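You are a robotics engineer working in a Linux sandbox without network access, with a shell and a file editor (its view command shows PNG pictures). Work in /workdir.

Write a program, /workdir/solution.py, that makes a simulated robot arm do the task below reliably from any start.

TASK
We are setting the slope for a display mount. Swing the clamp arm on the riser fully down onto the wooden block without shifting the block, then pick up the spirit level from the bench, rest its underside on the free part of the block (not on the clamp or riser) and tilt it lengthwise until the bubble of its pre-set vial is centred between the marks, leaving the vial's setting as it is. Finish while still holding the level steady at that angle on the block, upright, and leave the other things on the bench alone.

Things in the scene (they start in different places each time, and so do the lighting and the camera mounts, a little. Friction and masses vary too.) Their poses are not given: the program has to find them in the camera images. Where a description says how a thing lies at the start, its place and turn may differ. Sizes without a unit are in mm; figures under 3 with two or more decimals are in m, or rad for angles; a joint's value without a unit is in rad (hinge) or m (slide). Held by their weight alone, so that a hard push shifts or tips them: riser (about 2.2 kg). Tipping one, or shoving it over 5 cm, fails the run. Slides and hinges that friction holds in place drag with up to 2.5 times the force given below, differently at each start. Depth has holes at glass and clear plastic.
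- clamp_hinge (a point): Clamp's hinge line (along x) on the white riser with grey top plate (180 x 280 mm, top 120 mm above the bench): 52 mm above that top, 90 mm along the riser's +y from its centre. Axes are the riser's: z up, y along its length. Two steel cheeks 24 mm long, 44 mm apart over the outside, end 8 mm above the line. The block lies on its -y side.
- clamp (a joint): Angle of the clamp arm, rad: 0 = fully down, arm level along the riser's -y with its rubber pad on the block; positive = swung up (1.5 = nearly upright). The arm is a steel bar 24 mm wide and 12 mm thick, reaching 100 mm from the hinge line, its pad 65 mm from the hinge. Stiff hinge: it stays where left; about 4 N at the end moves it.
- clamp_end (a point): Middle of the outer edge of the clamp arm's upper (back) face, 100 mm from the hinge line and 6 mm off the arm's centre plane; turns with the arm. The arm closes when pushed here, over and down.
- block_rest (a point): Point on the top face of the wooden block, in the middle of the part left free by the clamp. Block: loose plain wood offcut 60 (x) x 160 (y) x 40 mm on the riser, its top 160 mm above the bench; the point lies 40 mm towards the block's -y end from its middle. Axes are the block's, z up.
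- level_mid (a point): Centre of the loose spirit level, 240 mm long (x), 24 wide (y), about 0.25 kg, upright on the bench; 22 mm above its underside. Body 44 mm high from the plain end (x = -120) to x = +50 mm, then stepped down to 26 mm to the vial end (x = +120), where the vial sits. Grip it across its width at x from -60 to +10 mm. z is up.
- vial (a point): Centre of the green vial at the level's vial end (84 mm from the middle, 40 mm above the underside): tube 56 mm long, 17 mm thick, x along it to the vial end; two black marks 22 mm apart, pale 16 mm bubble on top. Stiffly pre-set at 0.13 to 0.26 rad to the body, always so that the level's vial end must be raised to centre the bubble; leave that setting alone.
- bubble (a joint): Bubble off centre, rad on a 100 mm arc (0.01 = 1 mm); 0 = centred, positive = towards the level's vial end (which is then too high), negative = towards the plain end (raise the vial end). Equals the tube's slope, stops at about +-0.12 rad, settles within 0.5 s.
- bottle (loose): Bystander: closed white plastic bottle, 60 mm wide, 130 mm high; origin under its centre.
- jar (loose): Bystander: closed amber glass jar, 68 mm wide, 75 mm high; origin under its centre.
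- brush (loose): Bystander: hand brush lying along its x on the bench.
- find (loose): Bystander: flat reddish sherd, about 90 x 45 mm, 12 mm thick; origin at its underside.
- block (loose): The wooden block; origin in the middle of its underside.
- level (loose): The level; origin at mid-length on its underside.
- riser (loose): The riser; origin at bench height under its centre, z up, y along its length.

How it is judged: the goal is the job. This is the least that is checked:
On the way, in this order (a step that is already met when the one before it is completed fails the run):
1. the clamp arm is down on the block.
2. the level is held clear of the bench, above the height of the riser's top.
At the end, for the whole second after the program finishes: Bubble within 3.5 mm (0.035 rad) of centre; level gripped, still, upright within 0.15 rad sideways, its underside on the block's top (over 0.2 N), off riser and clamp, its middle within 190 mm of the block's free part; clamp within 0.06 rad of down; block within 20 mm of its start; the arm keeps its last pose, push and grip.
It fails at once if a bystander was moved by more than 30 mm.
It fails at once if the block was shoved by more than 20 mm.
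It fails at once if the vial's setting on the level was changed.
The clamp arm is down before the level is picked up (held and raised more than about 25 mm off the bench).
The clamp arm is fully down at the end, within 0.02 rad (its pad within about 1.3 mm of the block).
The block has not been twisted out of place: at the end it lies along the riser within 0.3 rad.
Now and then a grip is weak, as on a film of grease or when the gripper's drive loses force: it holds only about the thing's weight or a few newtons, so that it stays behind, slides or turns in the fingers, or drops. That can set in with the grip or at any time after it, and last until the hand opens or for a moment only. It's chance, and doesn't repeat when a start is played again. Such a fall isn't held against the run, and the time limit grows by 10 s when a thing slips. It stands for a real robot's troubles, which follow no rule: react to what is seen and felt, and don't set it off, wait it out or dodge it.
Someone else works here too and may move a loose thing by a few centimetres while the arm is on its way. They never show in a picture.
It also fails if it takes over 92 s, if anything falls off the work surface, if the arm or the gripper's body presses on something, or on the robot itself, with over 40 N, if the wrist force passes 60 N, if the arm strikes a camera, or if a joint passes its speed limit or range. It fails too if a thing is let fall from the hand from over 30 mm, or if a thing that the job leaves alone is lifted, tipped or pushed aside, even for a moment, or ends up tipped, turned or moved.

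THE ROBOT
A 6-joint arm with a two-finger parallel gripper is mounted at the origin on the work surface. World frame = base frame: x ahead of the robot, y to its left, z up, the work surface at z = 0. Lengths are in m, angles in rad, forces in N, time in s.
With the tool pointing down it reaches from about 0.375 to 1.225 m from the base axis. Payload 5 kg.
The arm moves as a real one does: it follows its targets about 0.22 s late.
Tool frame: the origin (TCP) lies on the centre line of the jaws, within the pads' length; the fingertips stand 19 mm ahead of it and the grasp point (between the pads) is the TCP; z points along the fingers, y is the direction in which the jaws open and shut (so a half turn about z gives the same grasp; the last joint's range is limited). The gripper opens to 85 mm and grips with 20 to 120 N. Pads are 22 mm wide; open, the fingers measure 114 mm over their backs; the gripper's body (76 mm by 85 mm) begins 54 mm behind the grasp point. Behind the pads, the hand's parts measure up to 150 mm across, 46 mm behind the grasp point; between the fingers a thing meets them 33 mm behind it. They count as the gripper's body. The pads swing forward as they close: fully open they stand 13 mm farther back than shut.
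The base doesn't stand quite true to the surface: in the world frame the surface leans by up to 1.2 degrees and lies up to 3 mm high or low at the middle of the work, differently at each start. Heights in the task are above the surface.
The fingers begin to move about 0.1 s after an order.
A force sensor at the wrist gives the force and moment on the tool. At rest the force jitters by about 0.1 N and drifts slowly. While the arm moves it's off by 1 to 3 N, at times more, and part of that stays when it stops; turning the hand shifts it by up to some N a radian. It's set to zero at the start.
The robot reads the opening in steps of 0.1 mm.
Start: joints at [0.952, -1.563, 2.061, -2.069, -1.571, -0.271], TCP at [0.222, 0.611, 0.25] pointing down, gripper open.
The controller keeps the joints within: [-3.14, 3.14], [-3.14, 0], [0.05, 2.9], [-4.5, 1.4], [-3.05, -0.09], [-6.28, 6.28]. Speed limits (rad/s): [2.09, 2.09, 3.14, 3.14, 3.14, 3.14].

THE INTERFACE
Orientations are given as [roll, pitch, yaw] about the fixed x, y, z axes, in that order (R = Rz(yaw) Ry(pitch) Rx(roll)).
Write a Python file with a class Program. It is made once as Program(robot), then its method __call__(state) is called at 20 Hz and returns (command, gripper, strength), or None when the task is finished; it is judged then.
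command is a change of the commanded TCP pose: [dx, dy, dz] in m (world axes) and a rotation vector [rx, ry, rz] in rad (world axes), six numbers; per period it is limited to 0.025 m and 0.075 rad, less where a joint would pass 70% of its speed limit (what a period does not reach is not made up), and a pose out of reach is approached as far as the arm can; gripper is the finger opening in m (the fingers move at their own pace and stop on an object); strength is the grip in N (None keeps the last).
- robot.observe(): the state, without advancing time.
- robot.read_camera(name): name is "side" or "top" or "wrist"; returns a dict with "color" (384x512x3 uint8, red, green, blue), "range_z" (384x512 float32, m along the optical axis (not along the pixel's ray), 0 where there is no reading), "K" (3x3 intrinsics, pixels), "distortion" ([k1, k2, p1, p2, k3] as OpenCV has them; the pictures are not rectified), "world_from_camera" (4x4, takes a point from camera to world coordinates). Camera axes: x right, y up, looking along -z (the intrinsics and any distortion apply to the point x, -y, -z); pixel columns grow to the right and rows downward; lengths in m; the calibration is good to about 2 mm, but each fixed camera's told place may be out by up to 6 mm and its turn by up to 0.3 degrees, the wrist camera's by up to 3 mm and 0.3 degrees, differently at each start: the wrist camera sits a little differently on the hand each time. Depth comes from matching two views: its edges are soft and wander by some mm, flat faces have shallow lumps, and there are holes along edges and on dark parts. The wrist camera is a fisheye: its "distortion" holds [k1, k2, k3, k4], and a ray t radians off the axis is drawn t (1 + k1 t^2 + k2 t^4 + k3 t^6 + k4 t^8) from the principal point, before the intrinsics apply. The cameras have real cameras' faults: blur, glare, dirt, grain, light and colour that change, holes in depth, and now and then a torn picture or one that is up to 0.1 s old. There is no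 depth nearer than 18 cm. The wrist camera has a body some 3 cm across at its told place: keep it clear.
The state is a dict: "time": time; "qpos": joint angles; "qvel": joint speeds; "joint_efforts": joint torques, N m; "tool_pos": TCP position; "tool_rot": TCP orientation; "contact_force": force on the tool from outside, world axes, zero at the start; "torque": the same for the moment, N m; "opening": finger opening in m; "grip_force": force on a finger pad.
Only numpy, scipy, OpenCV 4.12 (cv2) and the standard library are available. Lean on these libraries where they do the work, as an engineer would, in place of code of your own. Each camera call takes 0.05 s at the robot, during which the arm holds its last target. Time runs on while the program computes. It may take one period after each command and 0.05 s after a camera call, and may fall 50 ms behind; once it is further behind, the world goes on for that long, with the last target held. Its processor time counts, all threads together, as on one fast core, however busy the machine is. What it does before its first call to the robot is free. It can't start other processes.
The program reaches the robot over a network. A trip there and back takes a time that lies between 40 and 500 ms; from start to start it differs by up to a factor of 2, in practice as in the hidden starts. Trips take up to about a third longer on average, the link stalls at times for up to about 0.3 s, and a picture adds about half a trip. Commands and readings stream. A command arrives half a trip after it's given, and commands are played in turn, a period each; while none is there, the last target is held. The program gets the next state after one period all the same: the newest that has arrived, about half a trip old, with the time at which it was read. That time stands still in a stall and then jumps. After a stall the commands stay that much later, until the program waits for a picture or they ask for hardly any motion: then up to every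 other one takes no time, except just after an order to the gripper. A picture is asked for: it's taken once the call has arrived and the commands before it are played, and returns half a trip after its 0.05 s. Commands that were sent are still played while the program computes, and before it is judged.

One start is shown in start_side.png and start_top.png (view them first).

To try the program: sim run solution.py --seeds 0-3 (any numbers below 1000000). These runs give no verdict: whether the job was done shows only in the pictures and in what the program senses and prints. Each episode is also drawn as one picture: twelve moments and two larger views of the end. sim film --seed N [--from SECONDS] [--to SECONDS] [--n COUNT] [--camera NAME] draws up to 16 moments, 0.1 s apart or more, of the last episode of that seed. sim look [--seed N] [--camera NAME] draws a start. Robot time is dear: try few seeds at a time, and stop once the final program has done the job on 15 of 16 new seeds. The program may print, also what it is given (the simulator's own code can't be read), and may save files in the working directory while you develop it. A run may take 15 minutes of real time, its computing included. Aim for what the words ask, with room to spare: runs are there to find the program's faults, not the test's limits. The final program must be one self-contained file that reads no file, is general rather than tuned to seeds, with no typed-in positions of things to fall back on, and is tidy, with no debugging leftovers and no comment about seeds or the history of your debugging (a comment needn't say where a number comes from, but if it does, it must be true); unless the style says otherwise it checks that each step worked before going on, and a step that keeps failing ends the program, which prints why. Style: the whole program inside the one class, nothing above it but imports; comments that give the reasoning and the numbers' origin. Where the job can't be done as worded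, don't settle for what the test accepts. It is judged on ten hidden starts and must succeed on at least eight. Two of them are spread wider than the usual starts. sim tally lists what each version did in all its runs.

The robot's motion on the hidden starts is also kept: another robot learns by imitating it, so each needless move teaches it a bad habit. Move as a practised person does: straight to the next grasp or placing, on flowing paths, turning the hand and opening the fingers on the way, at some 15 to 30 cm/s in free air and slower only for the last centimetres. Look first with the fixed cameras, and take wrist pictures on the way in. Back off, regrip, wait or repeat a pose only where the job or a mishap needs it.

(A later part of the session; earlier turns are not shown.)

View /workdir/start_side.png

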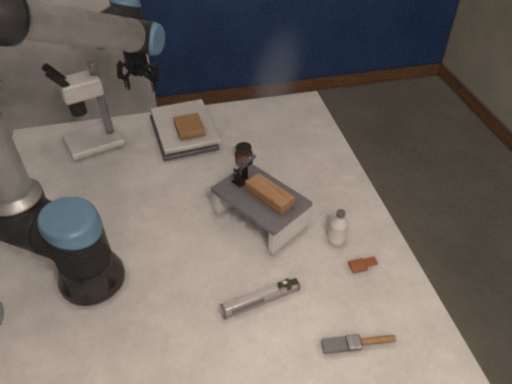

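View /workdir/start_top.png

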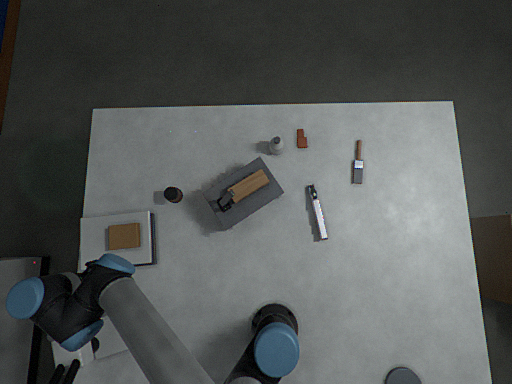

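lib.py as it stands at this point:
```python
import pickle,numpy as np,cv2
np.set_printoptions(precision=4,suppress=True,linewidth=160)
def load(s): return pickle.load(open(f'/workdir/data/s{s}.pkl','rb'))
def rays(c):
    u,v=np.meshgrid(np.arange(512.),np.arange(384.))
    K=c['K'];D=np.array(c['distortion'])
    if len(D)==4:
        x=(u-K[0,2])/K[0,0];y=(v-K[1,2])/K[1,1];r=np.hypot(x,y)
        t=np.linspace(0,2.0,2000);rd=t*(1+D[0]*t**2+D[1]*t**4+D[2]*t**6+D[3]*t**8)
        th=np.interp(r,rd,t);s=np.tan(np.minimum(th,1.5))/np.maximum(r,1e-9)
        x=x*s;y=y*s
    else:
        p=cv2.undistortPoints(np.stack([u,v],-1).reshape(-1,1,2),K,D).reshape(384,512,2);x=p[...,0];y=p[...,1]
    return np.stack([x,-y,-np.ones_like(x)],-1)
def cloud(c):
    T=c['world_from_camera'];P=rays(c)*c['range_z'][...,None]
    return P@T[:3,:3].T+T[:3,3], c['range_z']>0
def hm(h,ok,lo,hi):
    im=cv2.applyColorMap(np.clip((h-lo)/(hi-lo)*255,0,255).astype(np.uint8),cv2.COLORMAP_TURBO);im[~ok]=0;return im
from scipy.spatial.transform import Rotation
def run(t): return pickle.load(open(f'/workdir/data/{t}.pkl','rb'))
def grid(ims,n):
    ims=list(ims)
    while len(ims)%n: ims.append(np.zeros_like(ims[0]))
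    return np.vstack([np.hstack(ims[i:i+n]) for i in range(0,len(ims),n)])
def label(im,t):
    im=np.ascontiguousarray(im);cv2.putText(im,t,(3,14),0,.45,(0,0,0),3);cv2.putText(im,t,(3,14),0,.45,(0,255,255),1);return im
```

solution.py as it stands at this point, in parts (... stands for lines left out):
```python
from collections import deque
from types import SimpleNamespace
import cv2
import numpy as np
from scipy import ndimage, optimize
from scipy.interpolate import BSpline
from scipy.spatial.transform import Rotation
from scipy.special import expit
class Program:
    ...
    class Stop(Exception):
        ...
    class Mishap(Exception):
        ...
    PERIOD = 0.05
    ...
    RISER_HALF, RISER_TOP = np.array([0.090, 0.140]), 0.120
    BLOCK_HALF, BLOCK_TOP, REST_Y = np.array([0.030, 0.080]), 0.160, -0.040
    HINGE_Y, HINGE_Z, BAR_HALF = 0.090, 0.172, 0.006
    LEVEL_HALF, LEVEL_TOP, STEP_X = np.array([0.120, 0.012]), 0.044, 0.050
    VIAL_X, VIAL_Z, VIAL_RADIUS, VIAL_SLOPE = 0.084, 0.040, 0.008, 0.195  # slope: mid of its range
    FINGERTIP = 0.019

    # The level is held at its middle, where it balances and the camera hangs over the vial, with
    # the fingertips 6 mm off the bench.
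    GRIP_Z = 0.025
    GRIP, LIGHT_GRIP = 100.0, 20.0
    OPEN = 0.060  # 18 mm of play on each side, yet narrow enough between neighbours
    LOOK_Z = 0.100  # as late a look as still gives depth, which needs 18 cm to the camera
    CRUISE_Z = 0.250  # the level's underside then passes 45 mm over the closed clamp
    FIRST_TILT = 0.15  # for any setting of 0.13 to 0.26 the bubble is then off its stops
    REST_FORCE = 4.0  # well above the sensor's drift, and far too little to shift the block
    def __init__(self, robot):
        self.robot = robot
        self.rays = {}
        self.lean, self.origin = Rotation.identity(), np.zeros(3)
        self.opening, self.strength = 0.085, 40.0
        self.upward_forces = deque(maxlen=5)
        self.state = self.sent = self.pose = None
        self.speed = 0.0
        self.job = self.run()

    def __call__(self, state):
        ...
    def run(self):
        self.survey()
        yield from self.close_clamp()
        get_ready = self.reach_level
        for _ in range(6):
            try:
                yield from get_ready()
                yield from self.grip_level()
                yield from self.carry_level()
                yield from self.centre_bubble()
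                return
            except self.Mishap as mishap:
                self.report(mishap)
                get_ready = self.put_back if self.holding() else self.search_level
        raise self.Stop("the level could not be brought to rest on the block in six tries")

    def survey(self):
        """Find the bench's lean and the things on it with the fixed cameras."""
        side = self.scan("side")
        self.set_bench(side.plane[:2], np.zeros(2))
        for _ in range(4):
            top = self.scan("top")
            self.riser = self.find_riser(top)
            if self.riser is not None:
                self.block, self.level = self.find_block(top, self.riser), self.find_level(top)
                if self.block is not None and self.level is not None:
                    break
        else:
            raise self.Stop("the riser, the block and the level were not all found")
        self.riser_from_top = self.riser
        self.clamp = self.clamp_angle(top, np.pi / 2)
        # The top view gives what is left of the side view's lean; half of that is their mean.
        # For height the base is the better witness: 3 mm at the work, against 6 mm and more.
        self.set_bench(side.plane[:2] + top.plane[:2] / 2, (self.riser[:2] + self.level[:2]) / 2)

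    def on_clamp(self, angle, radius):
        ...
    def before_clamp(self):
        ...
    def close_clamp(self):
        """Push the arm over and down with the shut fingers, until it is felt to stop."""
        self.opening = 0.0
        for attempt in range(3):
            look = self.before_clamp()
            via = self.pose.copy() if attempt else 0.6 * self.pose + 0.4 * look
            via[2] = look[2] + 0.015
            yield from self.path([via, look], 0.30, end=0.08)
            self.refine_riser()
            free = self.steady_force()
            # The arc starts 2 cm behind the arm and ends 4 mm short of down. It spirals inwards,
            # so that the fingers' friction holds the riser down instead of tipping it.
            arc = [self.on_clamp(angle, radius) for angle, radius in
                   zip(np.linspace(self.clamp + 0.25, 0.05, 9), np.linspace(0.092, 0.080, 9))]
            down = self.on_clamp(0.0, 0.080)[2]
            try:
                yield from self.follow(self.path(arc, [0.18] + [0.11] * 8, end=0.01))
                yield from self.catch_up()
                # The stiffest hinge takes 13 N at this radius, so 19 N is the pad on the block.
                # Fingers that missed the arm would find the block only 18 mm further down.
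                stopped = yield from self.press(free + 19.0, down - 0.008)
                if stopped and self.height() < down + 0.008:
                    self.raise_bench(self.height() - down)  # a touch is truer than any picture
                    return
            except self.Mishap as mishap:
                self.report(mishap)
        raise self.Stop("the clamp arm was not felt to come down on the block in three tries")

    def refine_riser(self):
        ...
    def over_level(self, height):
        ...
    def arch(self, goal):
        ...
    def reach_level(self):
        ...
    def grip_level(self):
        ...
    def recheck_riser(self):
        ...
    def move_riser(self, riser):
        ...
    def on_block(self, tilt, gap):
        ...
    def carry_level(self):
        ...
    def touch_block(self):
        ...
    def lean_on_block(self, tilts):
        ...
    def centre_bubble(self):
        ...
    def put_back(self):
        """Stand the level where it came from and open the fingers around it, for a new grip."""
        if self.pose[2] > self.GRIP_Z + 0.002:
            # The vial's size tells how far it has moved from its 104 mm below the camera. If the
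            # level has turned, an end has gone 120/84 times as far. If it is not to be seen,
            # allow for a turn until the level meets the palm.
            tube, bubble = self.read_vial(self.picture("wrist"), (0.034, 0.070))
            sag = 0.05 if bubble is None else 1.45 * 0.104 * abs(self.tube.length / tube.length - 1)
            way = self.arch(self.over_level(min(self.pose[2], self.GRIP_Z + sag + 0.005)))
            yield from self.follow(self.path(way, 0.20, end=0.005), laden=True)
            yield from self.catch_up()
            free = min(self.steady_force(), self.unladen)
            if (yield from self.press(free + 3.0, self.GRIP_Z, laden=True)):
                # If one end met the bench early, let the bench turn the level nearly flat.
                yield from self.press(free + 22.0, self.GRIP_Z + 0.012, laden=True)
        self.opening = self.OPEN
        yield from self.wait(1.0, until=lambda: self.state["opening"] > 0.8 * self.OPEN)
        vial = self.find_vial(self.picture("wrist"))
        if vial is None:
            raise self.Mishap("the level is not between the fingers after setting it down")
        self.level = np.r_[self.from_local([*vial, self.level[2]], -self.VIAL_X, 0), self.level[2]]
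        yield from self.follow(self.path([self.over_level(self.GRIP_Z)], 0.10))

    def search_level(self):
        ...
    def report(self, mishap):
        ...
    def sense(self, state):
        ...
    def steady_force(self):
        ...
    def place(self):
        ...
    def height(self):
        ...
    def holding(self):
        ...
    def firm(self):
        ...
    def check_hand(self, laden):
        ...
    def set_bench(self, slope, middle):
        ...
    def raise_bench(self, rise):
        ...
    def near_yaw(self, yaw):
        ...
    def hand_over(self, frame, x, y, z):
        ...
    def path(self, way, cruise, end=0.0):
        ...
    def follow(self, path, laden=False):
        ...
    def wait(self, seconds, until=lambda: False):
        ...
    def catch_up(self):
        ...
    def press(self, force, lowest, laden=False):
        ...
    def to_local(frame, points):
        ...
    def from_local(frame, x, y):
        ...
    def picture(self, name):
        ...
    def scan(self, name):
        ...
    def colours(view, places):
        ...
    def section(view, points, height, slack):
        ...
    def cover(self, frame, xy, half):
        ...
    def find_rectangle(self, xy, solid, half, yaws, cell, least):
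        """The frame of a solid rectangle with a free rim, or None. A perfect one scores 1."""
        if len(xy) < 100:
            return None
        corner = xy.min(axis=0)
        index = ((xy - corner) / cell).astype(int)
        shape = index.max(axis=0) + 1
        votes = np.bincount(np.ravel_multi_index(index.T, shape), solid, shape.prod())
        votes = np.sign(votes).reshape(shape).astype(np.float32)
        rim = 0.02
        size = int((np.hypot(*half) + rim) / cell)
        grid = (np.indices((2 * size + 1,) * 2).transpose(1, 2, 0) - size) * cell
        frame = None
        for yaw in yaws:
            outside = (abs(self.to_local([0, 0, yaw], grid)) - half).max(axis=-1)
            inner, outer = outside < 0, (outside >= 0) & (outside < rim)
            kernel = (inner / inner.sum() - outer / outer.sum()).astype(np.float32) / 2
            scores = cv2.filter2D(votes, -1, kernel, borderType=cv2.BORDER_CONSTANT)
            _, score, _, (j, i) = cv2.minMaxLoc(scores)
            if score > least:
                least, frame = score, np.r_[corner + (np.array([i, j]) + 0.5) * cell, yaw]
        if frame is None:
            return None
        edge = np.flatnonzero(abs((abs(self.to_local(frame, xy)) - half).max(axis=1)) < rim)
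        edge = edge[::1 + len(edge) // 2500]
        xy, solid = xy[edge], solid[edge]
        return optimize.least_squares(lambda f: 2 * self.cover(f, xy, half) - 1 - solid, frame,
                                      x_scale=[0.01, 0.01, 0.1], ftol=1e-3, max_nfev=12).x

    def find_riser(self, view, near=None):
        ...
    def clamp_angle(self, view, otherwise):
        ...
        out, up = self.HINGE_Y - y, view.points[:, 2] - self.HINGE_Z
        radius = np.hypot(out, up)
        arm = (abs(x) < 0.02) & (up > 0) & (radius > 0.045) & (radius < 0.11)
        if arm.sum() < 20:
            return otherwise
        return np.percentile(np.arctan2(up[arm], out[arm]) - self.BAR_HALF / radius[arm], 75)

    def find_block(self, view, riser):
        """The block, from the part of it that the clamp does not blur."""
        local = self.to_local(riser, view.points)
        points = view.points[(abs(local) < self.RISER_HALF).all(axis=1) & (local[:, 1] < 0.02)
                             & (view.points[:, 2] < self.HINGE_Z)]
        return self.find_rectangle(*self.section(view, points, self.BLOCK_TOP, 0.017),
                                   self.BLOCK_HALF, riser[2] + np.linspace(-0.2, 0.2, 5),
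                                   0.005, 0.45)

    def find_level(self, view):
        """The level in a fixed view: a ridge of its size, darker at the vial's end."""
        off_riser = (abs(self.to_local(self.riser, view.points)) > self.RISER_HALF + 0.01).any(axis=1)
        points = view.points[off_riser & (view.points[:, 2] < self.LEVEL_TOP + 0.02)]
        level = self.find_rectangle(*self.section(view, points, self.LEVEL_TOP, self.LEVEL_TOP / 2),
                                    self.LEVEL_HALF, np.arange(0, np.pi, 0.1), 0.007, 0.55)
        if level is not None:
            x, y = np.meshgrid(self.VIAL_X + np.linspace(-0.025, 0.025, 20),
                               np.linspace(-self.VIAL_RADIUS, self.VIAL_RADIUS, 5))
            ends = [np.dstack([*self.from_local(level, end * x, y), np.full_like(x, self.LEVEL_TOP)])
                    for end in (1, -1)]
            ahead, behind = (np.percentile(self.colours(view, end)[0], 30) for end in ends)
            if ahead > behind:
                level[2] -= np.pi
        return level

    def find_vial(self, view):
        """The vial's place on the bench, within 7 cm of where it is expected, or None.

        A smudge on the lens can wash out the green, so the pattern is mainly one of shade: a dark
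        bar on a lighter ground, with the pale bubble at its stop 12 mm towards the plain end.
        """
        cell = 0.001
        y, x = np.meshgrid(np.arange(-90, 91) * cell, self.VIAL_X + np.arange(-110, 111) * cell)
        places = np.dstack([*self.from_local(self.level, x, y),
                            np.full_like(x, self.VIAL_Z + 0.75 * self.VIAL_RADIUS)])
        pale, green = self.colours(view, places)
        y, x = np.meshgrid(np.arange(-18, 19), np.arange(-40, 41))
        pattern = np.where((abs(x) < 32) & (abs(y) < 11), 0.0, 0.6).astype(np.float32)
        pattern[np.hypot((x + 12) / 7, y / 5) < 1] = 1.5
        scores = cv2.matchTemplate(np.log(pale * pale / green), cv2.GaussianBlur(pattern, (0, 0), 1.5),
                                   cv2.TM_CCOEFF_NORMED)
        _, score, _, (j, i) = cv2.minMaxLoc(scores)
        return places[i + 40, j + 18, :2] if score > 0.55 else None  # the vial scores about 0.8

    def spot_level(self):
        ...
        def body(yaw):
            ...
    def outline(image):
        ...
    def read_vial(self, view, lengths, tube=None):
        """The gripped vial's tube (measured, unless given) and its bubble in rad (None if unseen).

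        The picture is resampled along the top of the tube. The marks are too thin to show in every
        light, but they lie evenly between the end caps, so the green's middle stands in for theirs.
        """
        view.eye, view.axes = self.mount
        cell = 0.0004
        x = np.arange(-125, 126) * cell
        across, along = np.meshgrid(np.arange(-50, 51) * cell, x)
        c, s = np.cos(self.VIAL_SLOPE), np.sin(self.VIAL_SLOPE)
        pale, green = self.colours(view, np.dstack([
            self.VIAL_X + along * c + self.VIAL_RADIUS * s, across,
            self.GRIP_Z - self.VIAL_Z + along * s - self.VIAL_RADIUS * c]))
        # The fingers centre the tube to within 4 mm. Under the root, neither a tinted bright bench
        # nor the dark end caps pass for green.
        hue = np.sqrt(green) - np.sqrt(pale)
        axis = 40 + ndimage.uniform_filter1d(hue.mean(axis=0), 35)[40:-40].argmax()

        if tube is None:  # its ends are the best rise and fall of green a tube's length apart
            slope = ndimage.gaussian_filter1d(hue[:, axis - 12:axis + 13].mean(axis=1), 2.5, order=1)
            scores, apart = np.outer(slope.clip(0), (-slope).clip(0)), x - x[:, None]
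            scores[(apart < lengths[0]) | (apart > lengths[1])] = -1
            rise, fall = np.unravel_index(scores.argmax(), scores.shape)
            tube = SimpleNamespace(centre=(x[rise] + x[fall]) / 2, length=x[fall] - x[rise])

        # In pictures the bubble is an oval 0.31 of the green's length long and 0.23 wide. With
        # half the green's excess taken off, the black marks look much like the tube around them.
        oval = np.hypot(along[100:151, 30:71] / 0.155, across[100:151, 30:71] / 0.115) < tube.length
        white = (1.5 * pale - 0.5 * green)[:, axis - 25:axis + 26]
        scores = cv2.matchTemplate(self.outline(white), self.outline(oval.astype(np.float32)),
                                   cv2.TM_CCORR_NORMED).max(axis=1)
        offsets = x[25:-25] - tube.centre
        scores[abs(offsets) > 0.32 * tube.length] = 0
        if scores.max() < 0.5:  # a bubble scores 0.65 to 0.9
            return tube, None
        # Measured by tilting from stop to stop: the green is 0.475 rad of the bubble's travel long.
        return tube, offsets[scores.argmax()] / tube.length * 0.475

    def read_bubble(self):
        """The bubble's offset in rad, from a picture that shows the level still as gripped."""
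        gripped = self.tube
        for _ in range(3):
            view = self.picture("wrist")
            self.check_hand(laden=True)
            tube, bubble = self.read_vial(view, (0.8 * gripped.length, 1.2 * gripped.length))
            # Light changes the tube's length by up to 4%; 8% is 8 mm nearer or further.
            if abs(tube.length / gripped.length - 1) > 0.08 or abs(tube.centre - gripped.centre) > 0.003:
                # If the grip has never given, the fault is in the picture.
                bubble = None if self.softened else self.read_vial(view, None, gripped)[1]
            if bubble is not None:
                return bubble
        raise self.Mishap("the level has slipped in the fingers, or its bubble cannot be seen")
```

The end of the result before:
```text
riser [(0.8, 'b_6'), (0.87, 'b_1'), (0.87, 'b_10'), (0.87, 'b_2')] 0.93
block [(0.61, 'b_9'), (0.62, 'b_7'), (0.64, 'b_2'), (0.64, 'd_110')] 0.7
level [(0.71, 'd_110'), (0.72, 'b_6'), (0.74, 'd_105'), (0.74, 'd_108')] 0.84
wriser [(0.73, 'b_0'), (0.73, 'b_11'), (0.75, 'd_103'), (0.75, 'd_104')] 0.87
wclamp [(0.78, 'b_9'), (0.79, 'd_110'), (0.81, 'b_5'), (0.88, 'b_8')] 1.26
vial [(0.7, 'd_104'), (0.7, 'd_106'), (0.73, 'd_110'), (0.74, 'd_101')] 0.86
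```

```bash
cd /workdir; python3 - <<'E'
s=open('solution.py').read()
def rep(a,b,n=1):
    global s
    assert s.count(a)==n,(a,s.count(a))
    s=s.replace(a,b)
rep('''    # The level is held at its middle, where it balances and the camera hangs over the vial, with
    # the fingertips 6 mm off the bench.
''','''    # The level is held at its middle, where it about balances and the camera hangs over the vial,
    # with the fingertips 6 mm off the bench.
''')
rep('''        self.rays = {}
        self.lean, self.origin = Rotation.identity(), np.zeros(3)
        self.opening, self.strength = 0.085, 40.0
        self.upward_forces = deque(maxlen=5)
        self.state = self.sent = self.pose = None
        self.speed = 0.0
''','''        self.rays = {}  # each camera's ray per pixel
        self.lean, self.origin = Rotation.identity(), np.zeros(3)  # the bench frame in the world
        # What is sensed, and whether it is newer than the last reading.
        self.state, self.fresh, self.upward_forces = None, True, deque(maxlen=5)
        # What is ordered: the pose, the same in the world frame, and the fingers.
        self.pose, self.sent, self.speed = None, None, 0.0
        self.opening, self.strength = 0.085, 40.0
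        # The scene: frames, and the clamp's angle.
        self.riser = self.riser_from_top = self.block = self.level = self.clamp = None
        # The grip: the camera and the vial's tube in the hand, and whether it has ever given.
        self.mount, self.tube, self.softened = None, None, False
        # The force readings with an empty hand and with the level hanging free.
        self.unladen = self.free = 0.0
        # The level on the block: where its end rests, its tilt, and the correction in height.
        self.rest, self.tilt, self.gap = None, 0.0, 0.0
''')
rep('''            if self.riser is not None:
                self.block, self.level = self.find_block(top, self.riser), self.find_level(top)
                if self.block is not None and self.level is not None:
                    break
''','''            if self.riser is None:
                continue
            self.block, self.level = self.find_block(top), self.find_level(top)
            if self.level is None:
                self.level = self.find_level(side)
            if self.block is not None and self.level is not None:
                break
''')
rep('''    def find_block(self, view, riser):
        """The block, from the part of it that the clamp does not blur."""
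        local = self.to_local(riser, view.points)
''','''    def find_block(self, view):
        """The block, from the part of it that the clamp does not blur."""
        local = self.to_local(self.riser, view.points)
''')
rep("self.BLOCK_HALF, riser[2] + np.linspace","self.BLOCK_HALF, self.riser[2] + np.linspace")
rep('''                    return
            except self.Mishap as mishap:
                self.report(mishap)
        raise self.Stop("the clamp''','''                    return
                self.report("the clamp arm did not stop where the block is")
            except self.Mishap as mishap:
                self.report(mishap)
        raise self.Stop("the clamp''')
rep('''        """The frame of a solid rectangle with a free rim, or None. A perfect one scores 1."""
''','''        """The frame of a solid rectangle with a free rim, or None if none scores the least.

        A perfect one scores 1. In real depth the riser scores 0.7 to 0.9, the block 0.6 to 0.7 and
        the level 0.7 to 0.85. A matched filter finds the place and a least-squares fit refines it.
        """
''')
rep('''            # The vial's size tells how far it has moved from its 104 mm below the camera. If the''','''            # The vial's size tells how far it has moved from its 0.1 m below the camera. If the''')
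rep("1.45 * 0.104 * abs(","1.45 * 0.1 * abs(")
rep("# a bubble scores 0.65 to 0.9","# a bubble scores 0.6 to 0.9")
rep('''        off_riser = (abs(self.to_local(self.riser, view.points)) > self.RISER_HALF + 0.01).any(axis=1)
        points = view.points[off_riser & (view.points[:, 2] < self.LEVEL_TOP + 0.02)]
''','''        beside = abs(self.to_local(self.riser, view.points)) > self.RISER_HALF + 0.01
        points = view.points[beside.any(axis=1) & (view.points[:, 2] < self.LEVEL_TOP + 0.02)]
''')
rep('''            ends = [np.dstack([*self.from_local(level, end * x, y), np.full_like(x, self.LEVEL_TOP)])
                    for end in (1, -1)]
''','''            z = np.full_like(x, self.LEVEL_TOP)
            ends = [np.dstack([*self.from_local(level, end * x, y), z]) for end in (1, -1)]
''')
rep('''        scores = cv2.matchTemplate(np.log(pale * pale / green), cv2.GaussianBlur(pattern, (0, 0), 1.5),
                                   cv2.TM_CCOEFF_NORMED)
''','''        scores = cv2.matchTemplate(np.log(pale * pale / green),
                                   cv2.GaussianBlur(pattern, (0, 0), 1.5), cv2.TM_CCOEFF_NORMED)
''')
rep('''            slope = ndimage.gaussian_filter1d(hue[:, axis - 12:axis + 13].mean(axis=1), 2.5, order=1)
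''','''            profile = hue[:, axis - 12:axis + 13].mean(axis=1)
            slope = ndimage.gaussian_filter1d(profile, 2.5, order=1)
''')
rep('''            if abs(tube.length / gripped.length - 1) > 0.08 or abs(tube.centre - gripped.centre) > 0.003:
''','''            if (abs(tube.length / gripped.length - 1) > 0.08
                    or abs(tube.centre - gripped.centre) > 0.003):
''')
open('solution.py','w').write(s)
E
awk 'length>100{print FILENAME": "FNR}' solution.py; sed -n 295,505p solution.py; for r in 200-203 204-207; do sim run solution.py --seeds $r > data/final_$r.txt & done; wait; cat data/final_20*.txt | grep -v printed
```

```text
        yield from self.lean_on_block([self.tilt] * 6)

    def lean_on_block(self, tilts):
        """Turn about the resting edge while the height keeps the push on the block light."""
        for self.tilt in tilts:
            self.check_hand(laden=True)
            excess = self.upward_forces[-1] - self.free - self.REST_FORCE
            # 0.2 mm/s per N at 5 N/mm settles in a second, safely slower than the arm's lag.
            self.gap += 0.0002 * np.clip(excess, -10, 10) * self.PERIOD
            yield self.on_block(self.tilt, self.gap)

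    def centre_bubble(self):
        """Tilt by the bubble's offset until it is centred and the level bears firmly."""
        for attempt in range(8):
            bubble = self.read_bubble()
            push = min(self.steady_force(), self.upward_forces[-1]) - self.free
            # Aim for 1 mm of the 3.5 allowed; settle for 1.5 if the readings keep scattering.
            centred = abs(bubble) < (0.010 if attempt < 3 else 0.015)
            if push < 1.5:
                yield from self.touch_block()
            elif centred and 0.7 < push / self.REST_FORCE < 2:
                print(f"Done: bubble {100 * bubble:+.1f} mm, {push:.1f} N on the block")
                return
            elif not 0.05 < self.tilt - bubble < 0.35:
                raise self.Mishap("the bubble asks for a tilt that no setting explains")
            else:
                phase = np.linspace(0, np.pi, 5 + int(abs(bubble) / 0.01))
                tilts = self.tilt - bubble * (1 - np.cos(phase)) / 2
                # Then 0.7 s at that tilt, for the arm's lag and the bubble's settling.
                yield from self.lean_on_block(np.r_[tilts, np.full(14, tilts[-1])])
        raise self.Mishap("the bubble does not settle between the marks")

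    # ------------------------------------------------------------------ mishaps

    def put_back(self):
        """Stand the level where it came from and open the fingers around it, for a new grip."""
        if self.pose[2] > self.GRIP_Z + 0.002:
            # The vial's size tells how far it has moved from its 0.1 m below the camera. If the
            # level has turned, an end has gone 120/84 times as far. If it is not to be seen,
            # allow for a turn until the level meets the palm.
            tube, bubble = self.read_vial(self.picture("wrist"), (0.034, 0.070))
            sag = 0.05 if bubble is None else 1.45 * 0.1 * abs(self.tube.length / tube.length - 1)
            way = self.arch(self.over_level(min(self.pose[2], self.GRIP_Z + sag + 0.005)))
            yield from self.follow(self.path(way, 0.20, end=0.005), laden=True)
            yield from self.catch_up()
            free = min(self.steady_force(), self.unladen)
            if (yield from self.press(free + 3.0, self.GRIP_Z, laden=True)):
                # If one end met the bench early, let the bench turn the level nearly flat.
                yield from self.press(free + 22.0, self.GRIP_Z + 0.012, laden=True)
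        self.opening = self.OPEN
        yield from self.wait(1.0, until=lambda: self.state["opening"] > 0.8 * self.OPEN)
        vial = self.find_vial(self.picture("wrist"))
        if vial is None:
            raise self.Mishap("the level is not between the fingers after setting it down")
        self.level = np.r_[self.from_local([*vial, self.level[2]], -self.VIAL_X, 0), self.level[2]]
        yield from self.follow(self.path([self.over_level(self.GRIP_Z)], 0.10))

    def search_level(self):
        """Find a level that has left the hand or was missed, and reach for it again."""
        self.opening = self.OPEN
        yield from self.wait(0.3)  # it must come to rest
        if np.hypot(*self.pose[:2] - self.level[:2]) < 0.03:
            try:
                return (yield from self.reach_level())  # most likely it just stayed behind
            except self.Mishap as mishap:
                self.report(mishap)
        for names in (("top", "side"), ("top", "side", "top")):
            for name in names:
                level = self.find_level(self.scan(name))
                if level is not None:
                    self.level = level
                    return (yield from self.reach_level())
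            if self.pose[2] < self.before_clamp()[2]:  # the arm may be hiding it
                yield from self.path(self.arch(self.before_clamp()), 0.30)
        raise self.Stop("the level has fallen and is not standing upright on the bench")

    def report(self, mishap):
        print(f"At {self.state['time']:.1f} s: {mishap}")

    # ------------------------------------------------------------------ feeling and moving

    def sense(self, state):
        self.fresh = self.state is None or state["time"] > self.state["time"]
        self.state = state
        self.upward_forces.append(self.lean.inv().apply(state["contact_force"])[2])

    def steady_force(self):
        return np.median(self.upward_forces)

    def place(self):
        return self.lean.inv().apply(self.state["tool_pos"] - self.origin)

    def height(self):
        return self.place()[2]

    def holding(self):
        return self.opening == 0 and abs(self.state["opening"] - 2 * self.LEVEL_HALF[1]) < 0.005

    def firm(self):
        """A sound grip reads within 3% of the order; grease or a failing drive lowers it."""
        return self.state["grip_force"] > 0.9 * self.GRIP

    def check_hand(self, laden):
        if self.upward_forces[-1] > 40.0:
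            self.pose = np.r_[self.place() + [0, 0, 0.003], self.pose[3:]]
            self.speed = 0.0
            raise self.Mishap("the hand ran into something")
        if laden:
            self.softened |= not self.firm()
            if not self.holding():
                raise self.Mishap("the level left the fingers")

    def set_bench(self, slope, middle):
        """Lean the bench frame by the slopes along x and y, about a point at the base's height."""
        self.lean = Rotation.from_rotvec([slope[1], -slope[0], 0])
        self.origin = np.r_[middle, 0] - self.lean.apply(np.r_[middle, 0])
        back = self.lean.inv()
        roll, pitch, yaw = (back * self.sent[1]).as_euler("xyz")
        self.pose = np.r_[back.apply(self.sent[0] - self.origin), yaw, -pitch,
                          roll % (2 * np.pi) - np.pi]

    def raise_bench(self, rise):
        self.origin = self.origin + self.lean.apply([0, 0, rise])
        self.pose[2] -= rise

    def near_yaw(self, yaw):
        """The same heading by the least turn that leaves the last joint 1 rad for the base's."""
        yaw = self.pose[3] + (yaw - self.pose[3] + np.pi) % (2 * np.pi) - np.pi
        return np.where(abs(yaw) > 5.2, yaw - np.sign(yaw) * 2 * np.pi, yaw)

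    def hand_over(self, frame, x, y, z):
        return np.r_[self.from_local(frame, x, y), z, self.near_yaw(frame[2]), 0, 0]

    def path(self, way, cruise, end=0.0):
        """One pose per period along a spline that rounds the way points and ends at the last.

        cruise is the speed, for the whole path or for each way point; end is the speed on arrival.
        """
        points = np.array([self.pose, *way])
        degree = min(2, len(way))
        knots = np.r_[[0] * degree, np.linspace(0, 1, len(points) - degree + 1), [1] * degree]
        phase = np.linspace(0, 1, 200)
        curve = BSpline(knots, points, degree)(phase)
        radii = np.hypot(curve[:, 0], curve[:, 1])
        nearest = min(0.41, radii[0], radii[-1])  # the arm reaches no nearer than 0.375
        curve[:, :2] *= np.maximum(1, nearest / radii)[:, None]

        cruise = np.broadcast_to(cruise, len(way))
        limit = BSpline(knots, [cruise[0], *cruise], degree)(phase)
        # Turning counts as distance where it takes longer; 1.3 rad/s is within a period's limit.
        steps = np.diff(curve, axis=0)
        lengths = np.maximum(np.linalg.norm(steps[:, :3], axis=1),
                             np.linalg.norm(steps[:, 3:], axis=1) * limit[1:] / 1.3) + 1e-9
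        gone = np.r_[0, np.cumsum(lengths)]
        limit[[0, -1]] = min(self.speed, limit[0]), end
        pace = np.sqrt(limit ** 2 + 2 * 0.6 * abs(gone - gone[:, None])).min(axis=1)  # 0.6 m/s^2
        times = np.r_[0, np.cumsum(2 * lengths / (pace[1:] + pace[:-1]))]
        ticks = np.linspace(0, times[-1], int(times[-1] / self.PERIOD) + 2)[1:]
        return np.column_stack([np.interp(ticks, times, column) for column in curve.T])

    def follow(self, path, laden=False):
        for pose in path:
            self.check_hand(laden)
            yield pose

    def wait(self, seconds, until=lambda: False):
        for _ in range(round(seconds / self.PERIOD)):
            if until():
                return
            yield self.pose

    def catch_up(self):
        """Let the lagging arm cover its last millimetres, so that the force reads true."""
        yield from self.wait(1.0, lambda: np.linalg.norm(self.place() - self.pose[:3]) < 0.004)

    def press(self, force, lowest, laden=False):
        """Creep down until the force is felt (True) or the hand is at its lowest (False).

        Contacts are as stiff as 15 N/mm and are felt 0.3 s late. So the target moves at 6 mm/s,
        stays within 3 mm of the hand, and halts while the link stalls.
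        """
        for _ in range(300):
            if self.upward_forces[-1] > force:
                self.pose[2] = self.height()  # take back what is still under way
                return True
            self.check_hand(laden)
            if self.height() < lowest:
                break
            pose = self.pose.copy()
            if self.fresh:
                pose[2] = np.clip(self.height() - 0.003, pose[2] - 0.006 * self.PERIOD, pose[2])
            yield pose
        return False

    # ------------------------------------------------------------------ seeing

    @staticmethod
    def to_local(frame, points):
        c, s = np.cos(frame[2]), np.sin(frame[2])
        return (points[..., :2] - frame[:2]) @ np.array([[c, -s], [s, c]])

    @staticmethod
    def from_local(frame, x, y):
        c, s = np.cos(frame[2]), np.sin(frame[2])
        return np.array([frame[0] + c * x - s * y, frame[1] + s * x + c * y])

    def picture(self, name):
        """A picture with the camera's place and its OpenCV axes in the bench frame."""
        shot = self.robot.read_camera(name)
        self.sense(self.robot.observe())
        pose, back = shot["world_from_camera"], self.lean.inv()
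seed 200: ran (16.6 s, 0.12 s of it while the program computed)
  peaks (forces smoothed over 0.04 s; joint_speed as a share of its limit): {'wrist_N': 32.72, 'joint_speed': 0.4}
    Done: bubble +0.2 mm, 4.8 N on the block
seed 201: ran (17.14 s, 0.12 s of it while the program computed)
  peaks (forces smoothed over 0.04 s; joint_speed as a share of its limit): {'wrist_N': 31.3, 'joint_speed': 0.48}
    Done: bubble +0.2 mm, 3.7 N on the block
seed 202: ran (17.72 s, 0.15 s of it while the program computed)
  peaks (forces smoothed over 0.04 s; joint_speed as a share of its limit): {'wrist_N': 36.3, 'joint_speed': 0.31}
    Done: bubble -0.2 mm, 4.1 N on the block
seed 203: ran (17.0 s, 0.17 s of it while the program computed)
  peaks (forces smoothed over 0.04 s; joint_speed as a share of its limit): {'wrist_N': 35.38, 'joint_speed': 0.26}; upsets: ['level was moved 23 mm at 8.0 s']
    Done: bubble +0.2 mm, 3.8 N on the block
seed 200 drawn, picture: /workdir/pics/film_62_200.png
seed 201 drawn, picture: /workdir/pics/film_62_201.png
seed 202 drawn, picture: /workdir/pics/film_62_202.png
seed 203 drawn, picture: /workdir/pics/film_62_203.png
4 run
seed 204: ran (16.02 s, 0.13 s of it while the program computed)
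  peaks (forces smoothed over 0.04 s; joint_speed as a share of its limit): {'wrist_N': 33.4, 'joint_speed': 0.52}
    Done: bubble +0.2 mm, 3.9 N on the block
seed 205: ran (18.12 s, 0.14 s of it while the program computed)
  peaks (forces smoothed over 0.04 s; joint_speed as a share of its limit): {'wrist_N': 30.7, 'joint_speed': 0.52}; upsets: ['level was moved 21 mm at 8.3 s']
    Done: bubble -0.4 mm, 4.0 N on the block
seed 206: ran (15.26 s, 0.18 s of it while the program computed)
  peaks (forces smoothed over 0.04 s; joint_speed as a share of its limit): {'wrist_N': 31.14, 'joint_speed': 0.28}; upsets: ['level was moved 22 mm at 8.1 s']
    Done: bubble +0.6 mm, 4.6 N on the block
seed 207: ran (17.87 s, 0.17 s of it while the program computed)
  peaks (forces smoothed over 0.04 s; joint_speed as a share of its limit): {'wrist_N': 35.7, 'joint_speed': 0.27}; upsets: ['level was moved 16 mm at 7.6 s']
    Done: bubble -0.4 mm, 4.4 N on the block
seed 204 drawn, picture: /workdir/pics/film_61_204.png
seed 205 drawn, picture: /workdir/pics/film_61_205.png
seed 206 drawn, picture: /workdir/pics/film_61_206.png
seed 207 drawn, picture: /workdir/pics/film_61_207.png
4 run
```

```bash
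cd /workdir; for r in 208-211 212-215; do sim run solution.py --seeds $r > data/final_$r.txt & done; wait; cat data/final_208*.txt data/final_212*.txt | grep -v -E "printed|drawn"; python3 - <<'E'
from lib import *
import glob
a=[];b=[]
for s in range(200,216):
    im=cv2.imread(sorted(glob.glob(f'pics/film_*_{s}.png'))[-1])
    a.append(label(cv2.resize(im[805:905,285:345],None,fx=4,fy=4,interpolation=cv2.INTER_CUBIC),str(s)))
    b.append(label(cv2.resize(im[480:630,990:1170],None,fx=2.67,fy=2.67,interpolation=cv2.INTER_CUBIC),str(s)))
cv2.imwrite('pics/v.png',grid(a,8));cv2.imwrite('pics/v1.png',grid(b,4))
E
```

View /workdir/pics/v.png

View /workdir/pics/v1.png

```text
seed 208: ran (18.32 s, 0.19 s of it while the program computed)
  peaks (forces smoothed over 0.04 s; joint_speed as a share of its limit): {'wrist_N': 32.86, 'joint_speed': 0.56}
    Done: bubble -0.0 mm, 3.9 N on the block
seed 209: ran (16.04 s, 0.12 s of it while the program computed)
  peaks (forces smoothed over 0.04 s; joint_speed as a share of its limit): {'wrist_N': 33.83, 'joint_speed': 0.56}
    Done: bubble -0.2 mm, 4.0 N on the block
seed 210: ran (17.12 s, 0.22 s of it while the program computed)
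  peaks (forces smoothed over 0.04 s; joint_speed as a share of its limit): {'wrist_N': 34.97, 'joint_speed': 0.52}; upsets: ['level was moved 23 mm at 8.0 s']
    Done: bubble +0.2 mm, 3.6 N on the block
seed 211: ran (18.31 s, 0.21 s of it while the program computed)
  peaks (forces smoothed over 0.04 s; joint_speed as a share of its limit): {'wrist_N': 39.1, 'joint_speed': 0.5}; upsets: ['level was moved 22 mm at 8.9 s']
    Done: bubble -0.2 mm, 4.4 N on the block
4 run
seed 212: ran (16.44 s, 0.2 s of it while the program computed)
  peaks (forces smoothed over 0.04 s; joint_speed as a share of its limit): {'wrist_N': 34.66, 'joint_speed': 0.57}
    Done: bubble -0.2 mm, 4.3 N on the block
seed 213: ran (16.73 s, 0.14 s of it while the program computed)
  peaks (forces smoothed over 0.04 s; joint_speed as a share of its limit): {'wrist_N': 37.72, 'joint_speed': 0.34}
    Done: bubble -0.2 mm, 4.0 N on the block
seed 214: ran (17.26 s, 0.18 s of it while the program computed)
  peaks (forces smoothed over 0.04 s; joint_speed as a share of its limit): {'wrist_N': 34.58, 'joint_speed': 0.32}; upsets: ['level was moved 24 mm at 7.7 s']
    Done: bubble +0.2 mm, 4.4 N on the block
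seed 215: ran (17.15 s, 0.16 s of it while the program computed)
  peaks (forces smoothed over 0.04 s; joint_speed as a share of its limit): {'wrist_N': 33.12, 'joint_speed': 0.28}; upsets: ['level was moved 25 mm at 7.3 s']
    Done: bubble +0.2 mm, 4.7 N on the block
4 run
```

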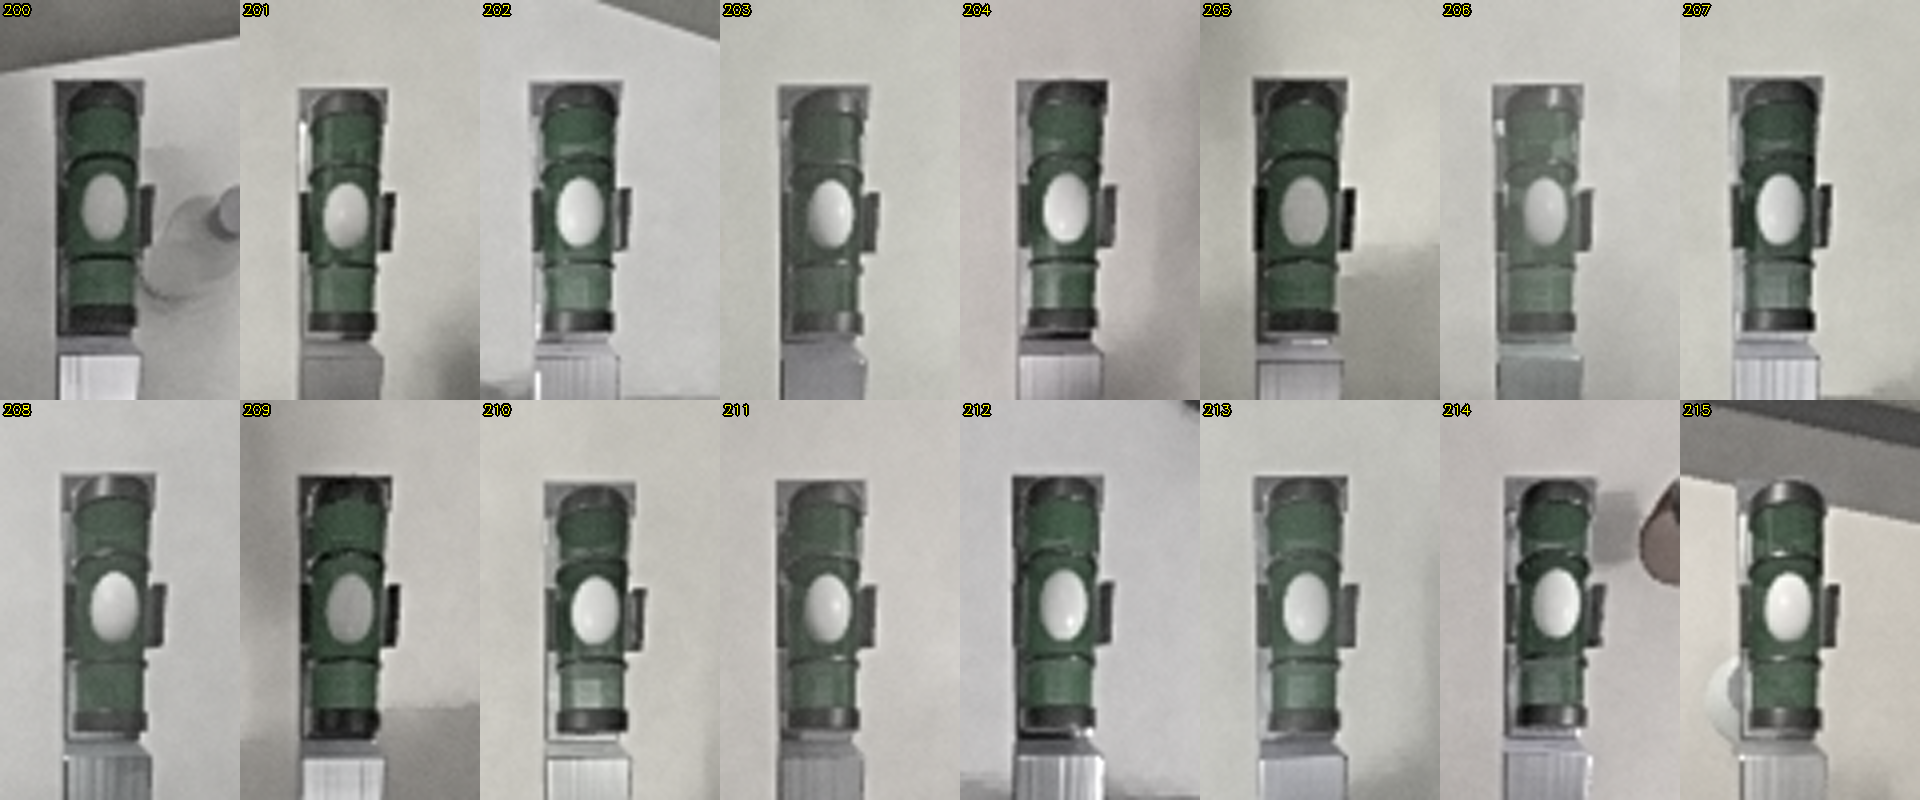

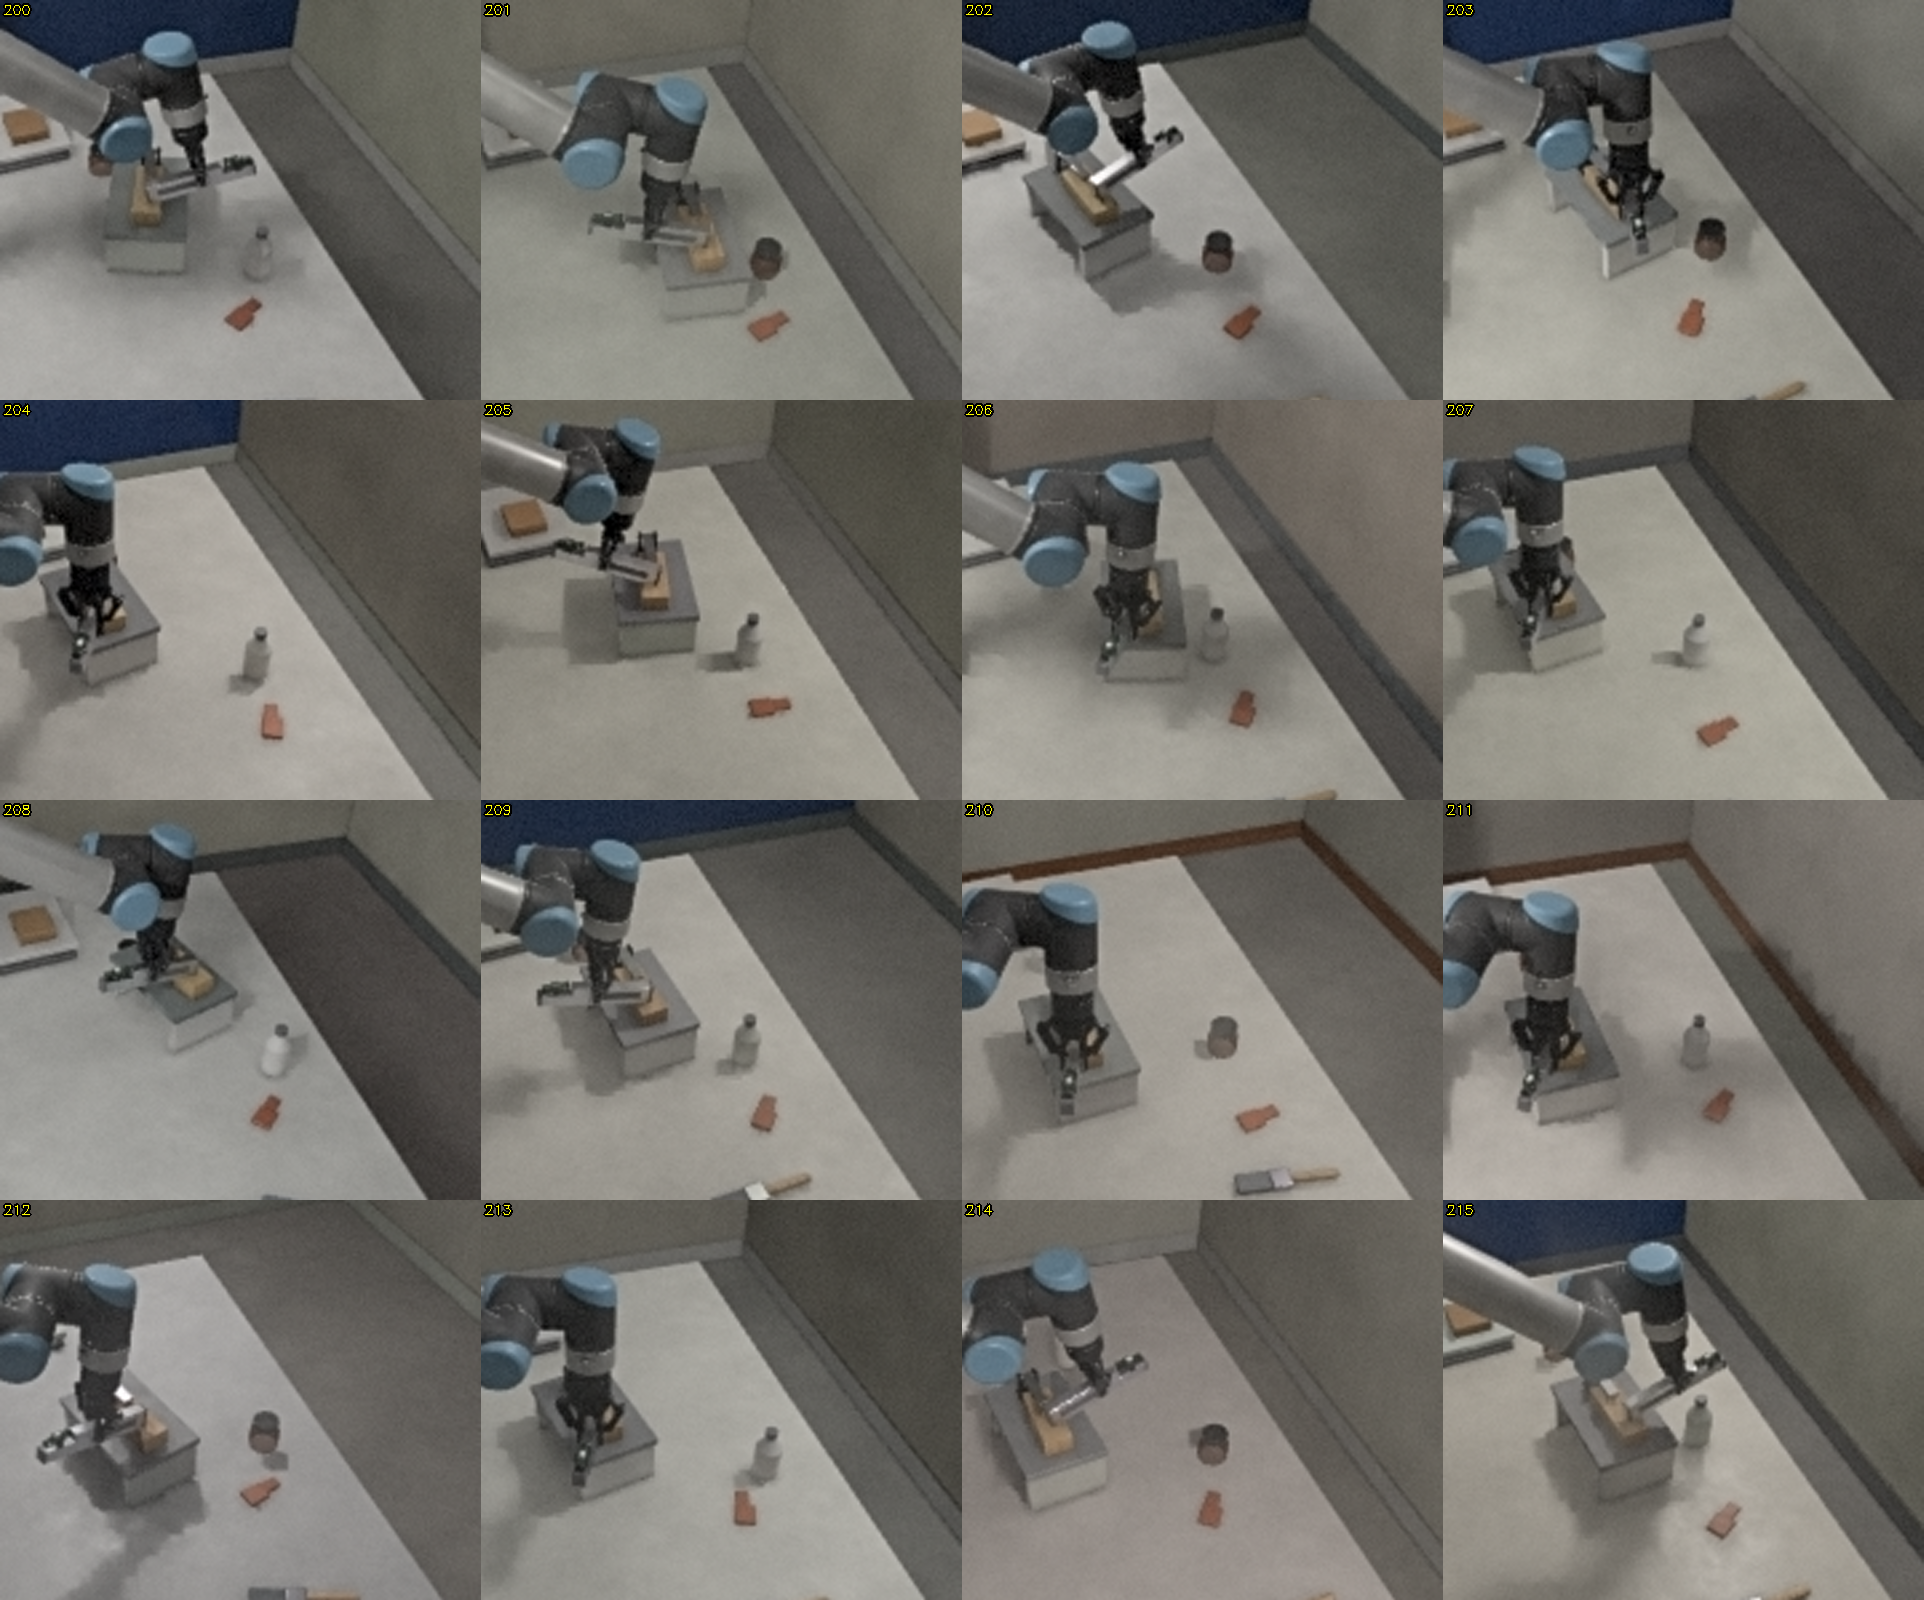

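```bash
cd /workdir; sim tally | tail -8; mkdir -p dev; for f in *; do case $f in solution.py|dev|pics|start_*.png) ;; *) mv $f dev/;; esac; done; ls; grep -n -i -E "seed|debug|open\(" solution.py; wc -l solution.py
```

```text
version 37, dev_107.py: 1 runs, on seeds 107; peak wrist force 32 N, highest fall 0 mm, largest shift of a thing to be left alone 1 mm
version 38, dev_104.py: 1 runs, on seeds 104; peak wrist force 30 N, highest fall 0 mm, largest shift of a thing to be left alone 2 mm
version 39, dev_105.py: 1 runs, on seeds 105; peak wrist force 30 N, highest fall 0 mm, largest shift of a thing to be left alone 1 mm
version 40, dev_h_flag.py: 1 runs, on seeds 111; peak wrist force 37 N, highest fall 0 mm, largest shift of a thing to be left alone 2 mm
version 41, dev_h_clamp.py: 1 runs, on seeds 101; peak wrist force 36 N, highest fall 0 mm, largest shift of a thing to be left alone 1 mm
version 42, dev_f2.py: 1 runs, on seeds 4; peak wrist force 32 N, highest fall 171 mm, largest shift of a thing to be left alone 1 mm
version 43, dev_h_turn.py: 1 runs, on seeds 110; peak wrist force 34 N, highest fall 3 mm, largest shift of a thing to be left alone 2 mm
version 44, solution.py as it stands: 16 runs, on seeds 200-215; peak wrist force 39 N, highest fall 4 mm, largest shift of a thing to be left alone 52 mm
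dev
pics
solution.py
start_side.png
start_top.png
755 solution.py
```

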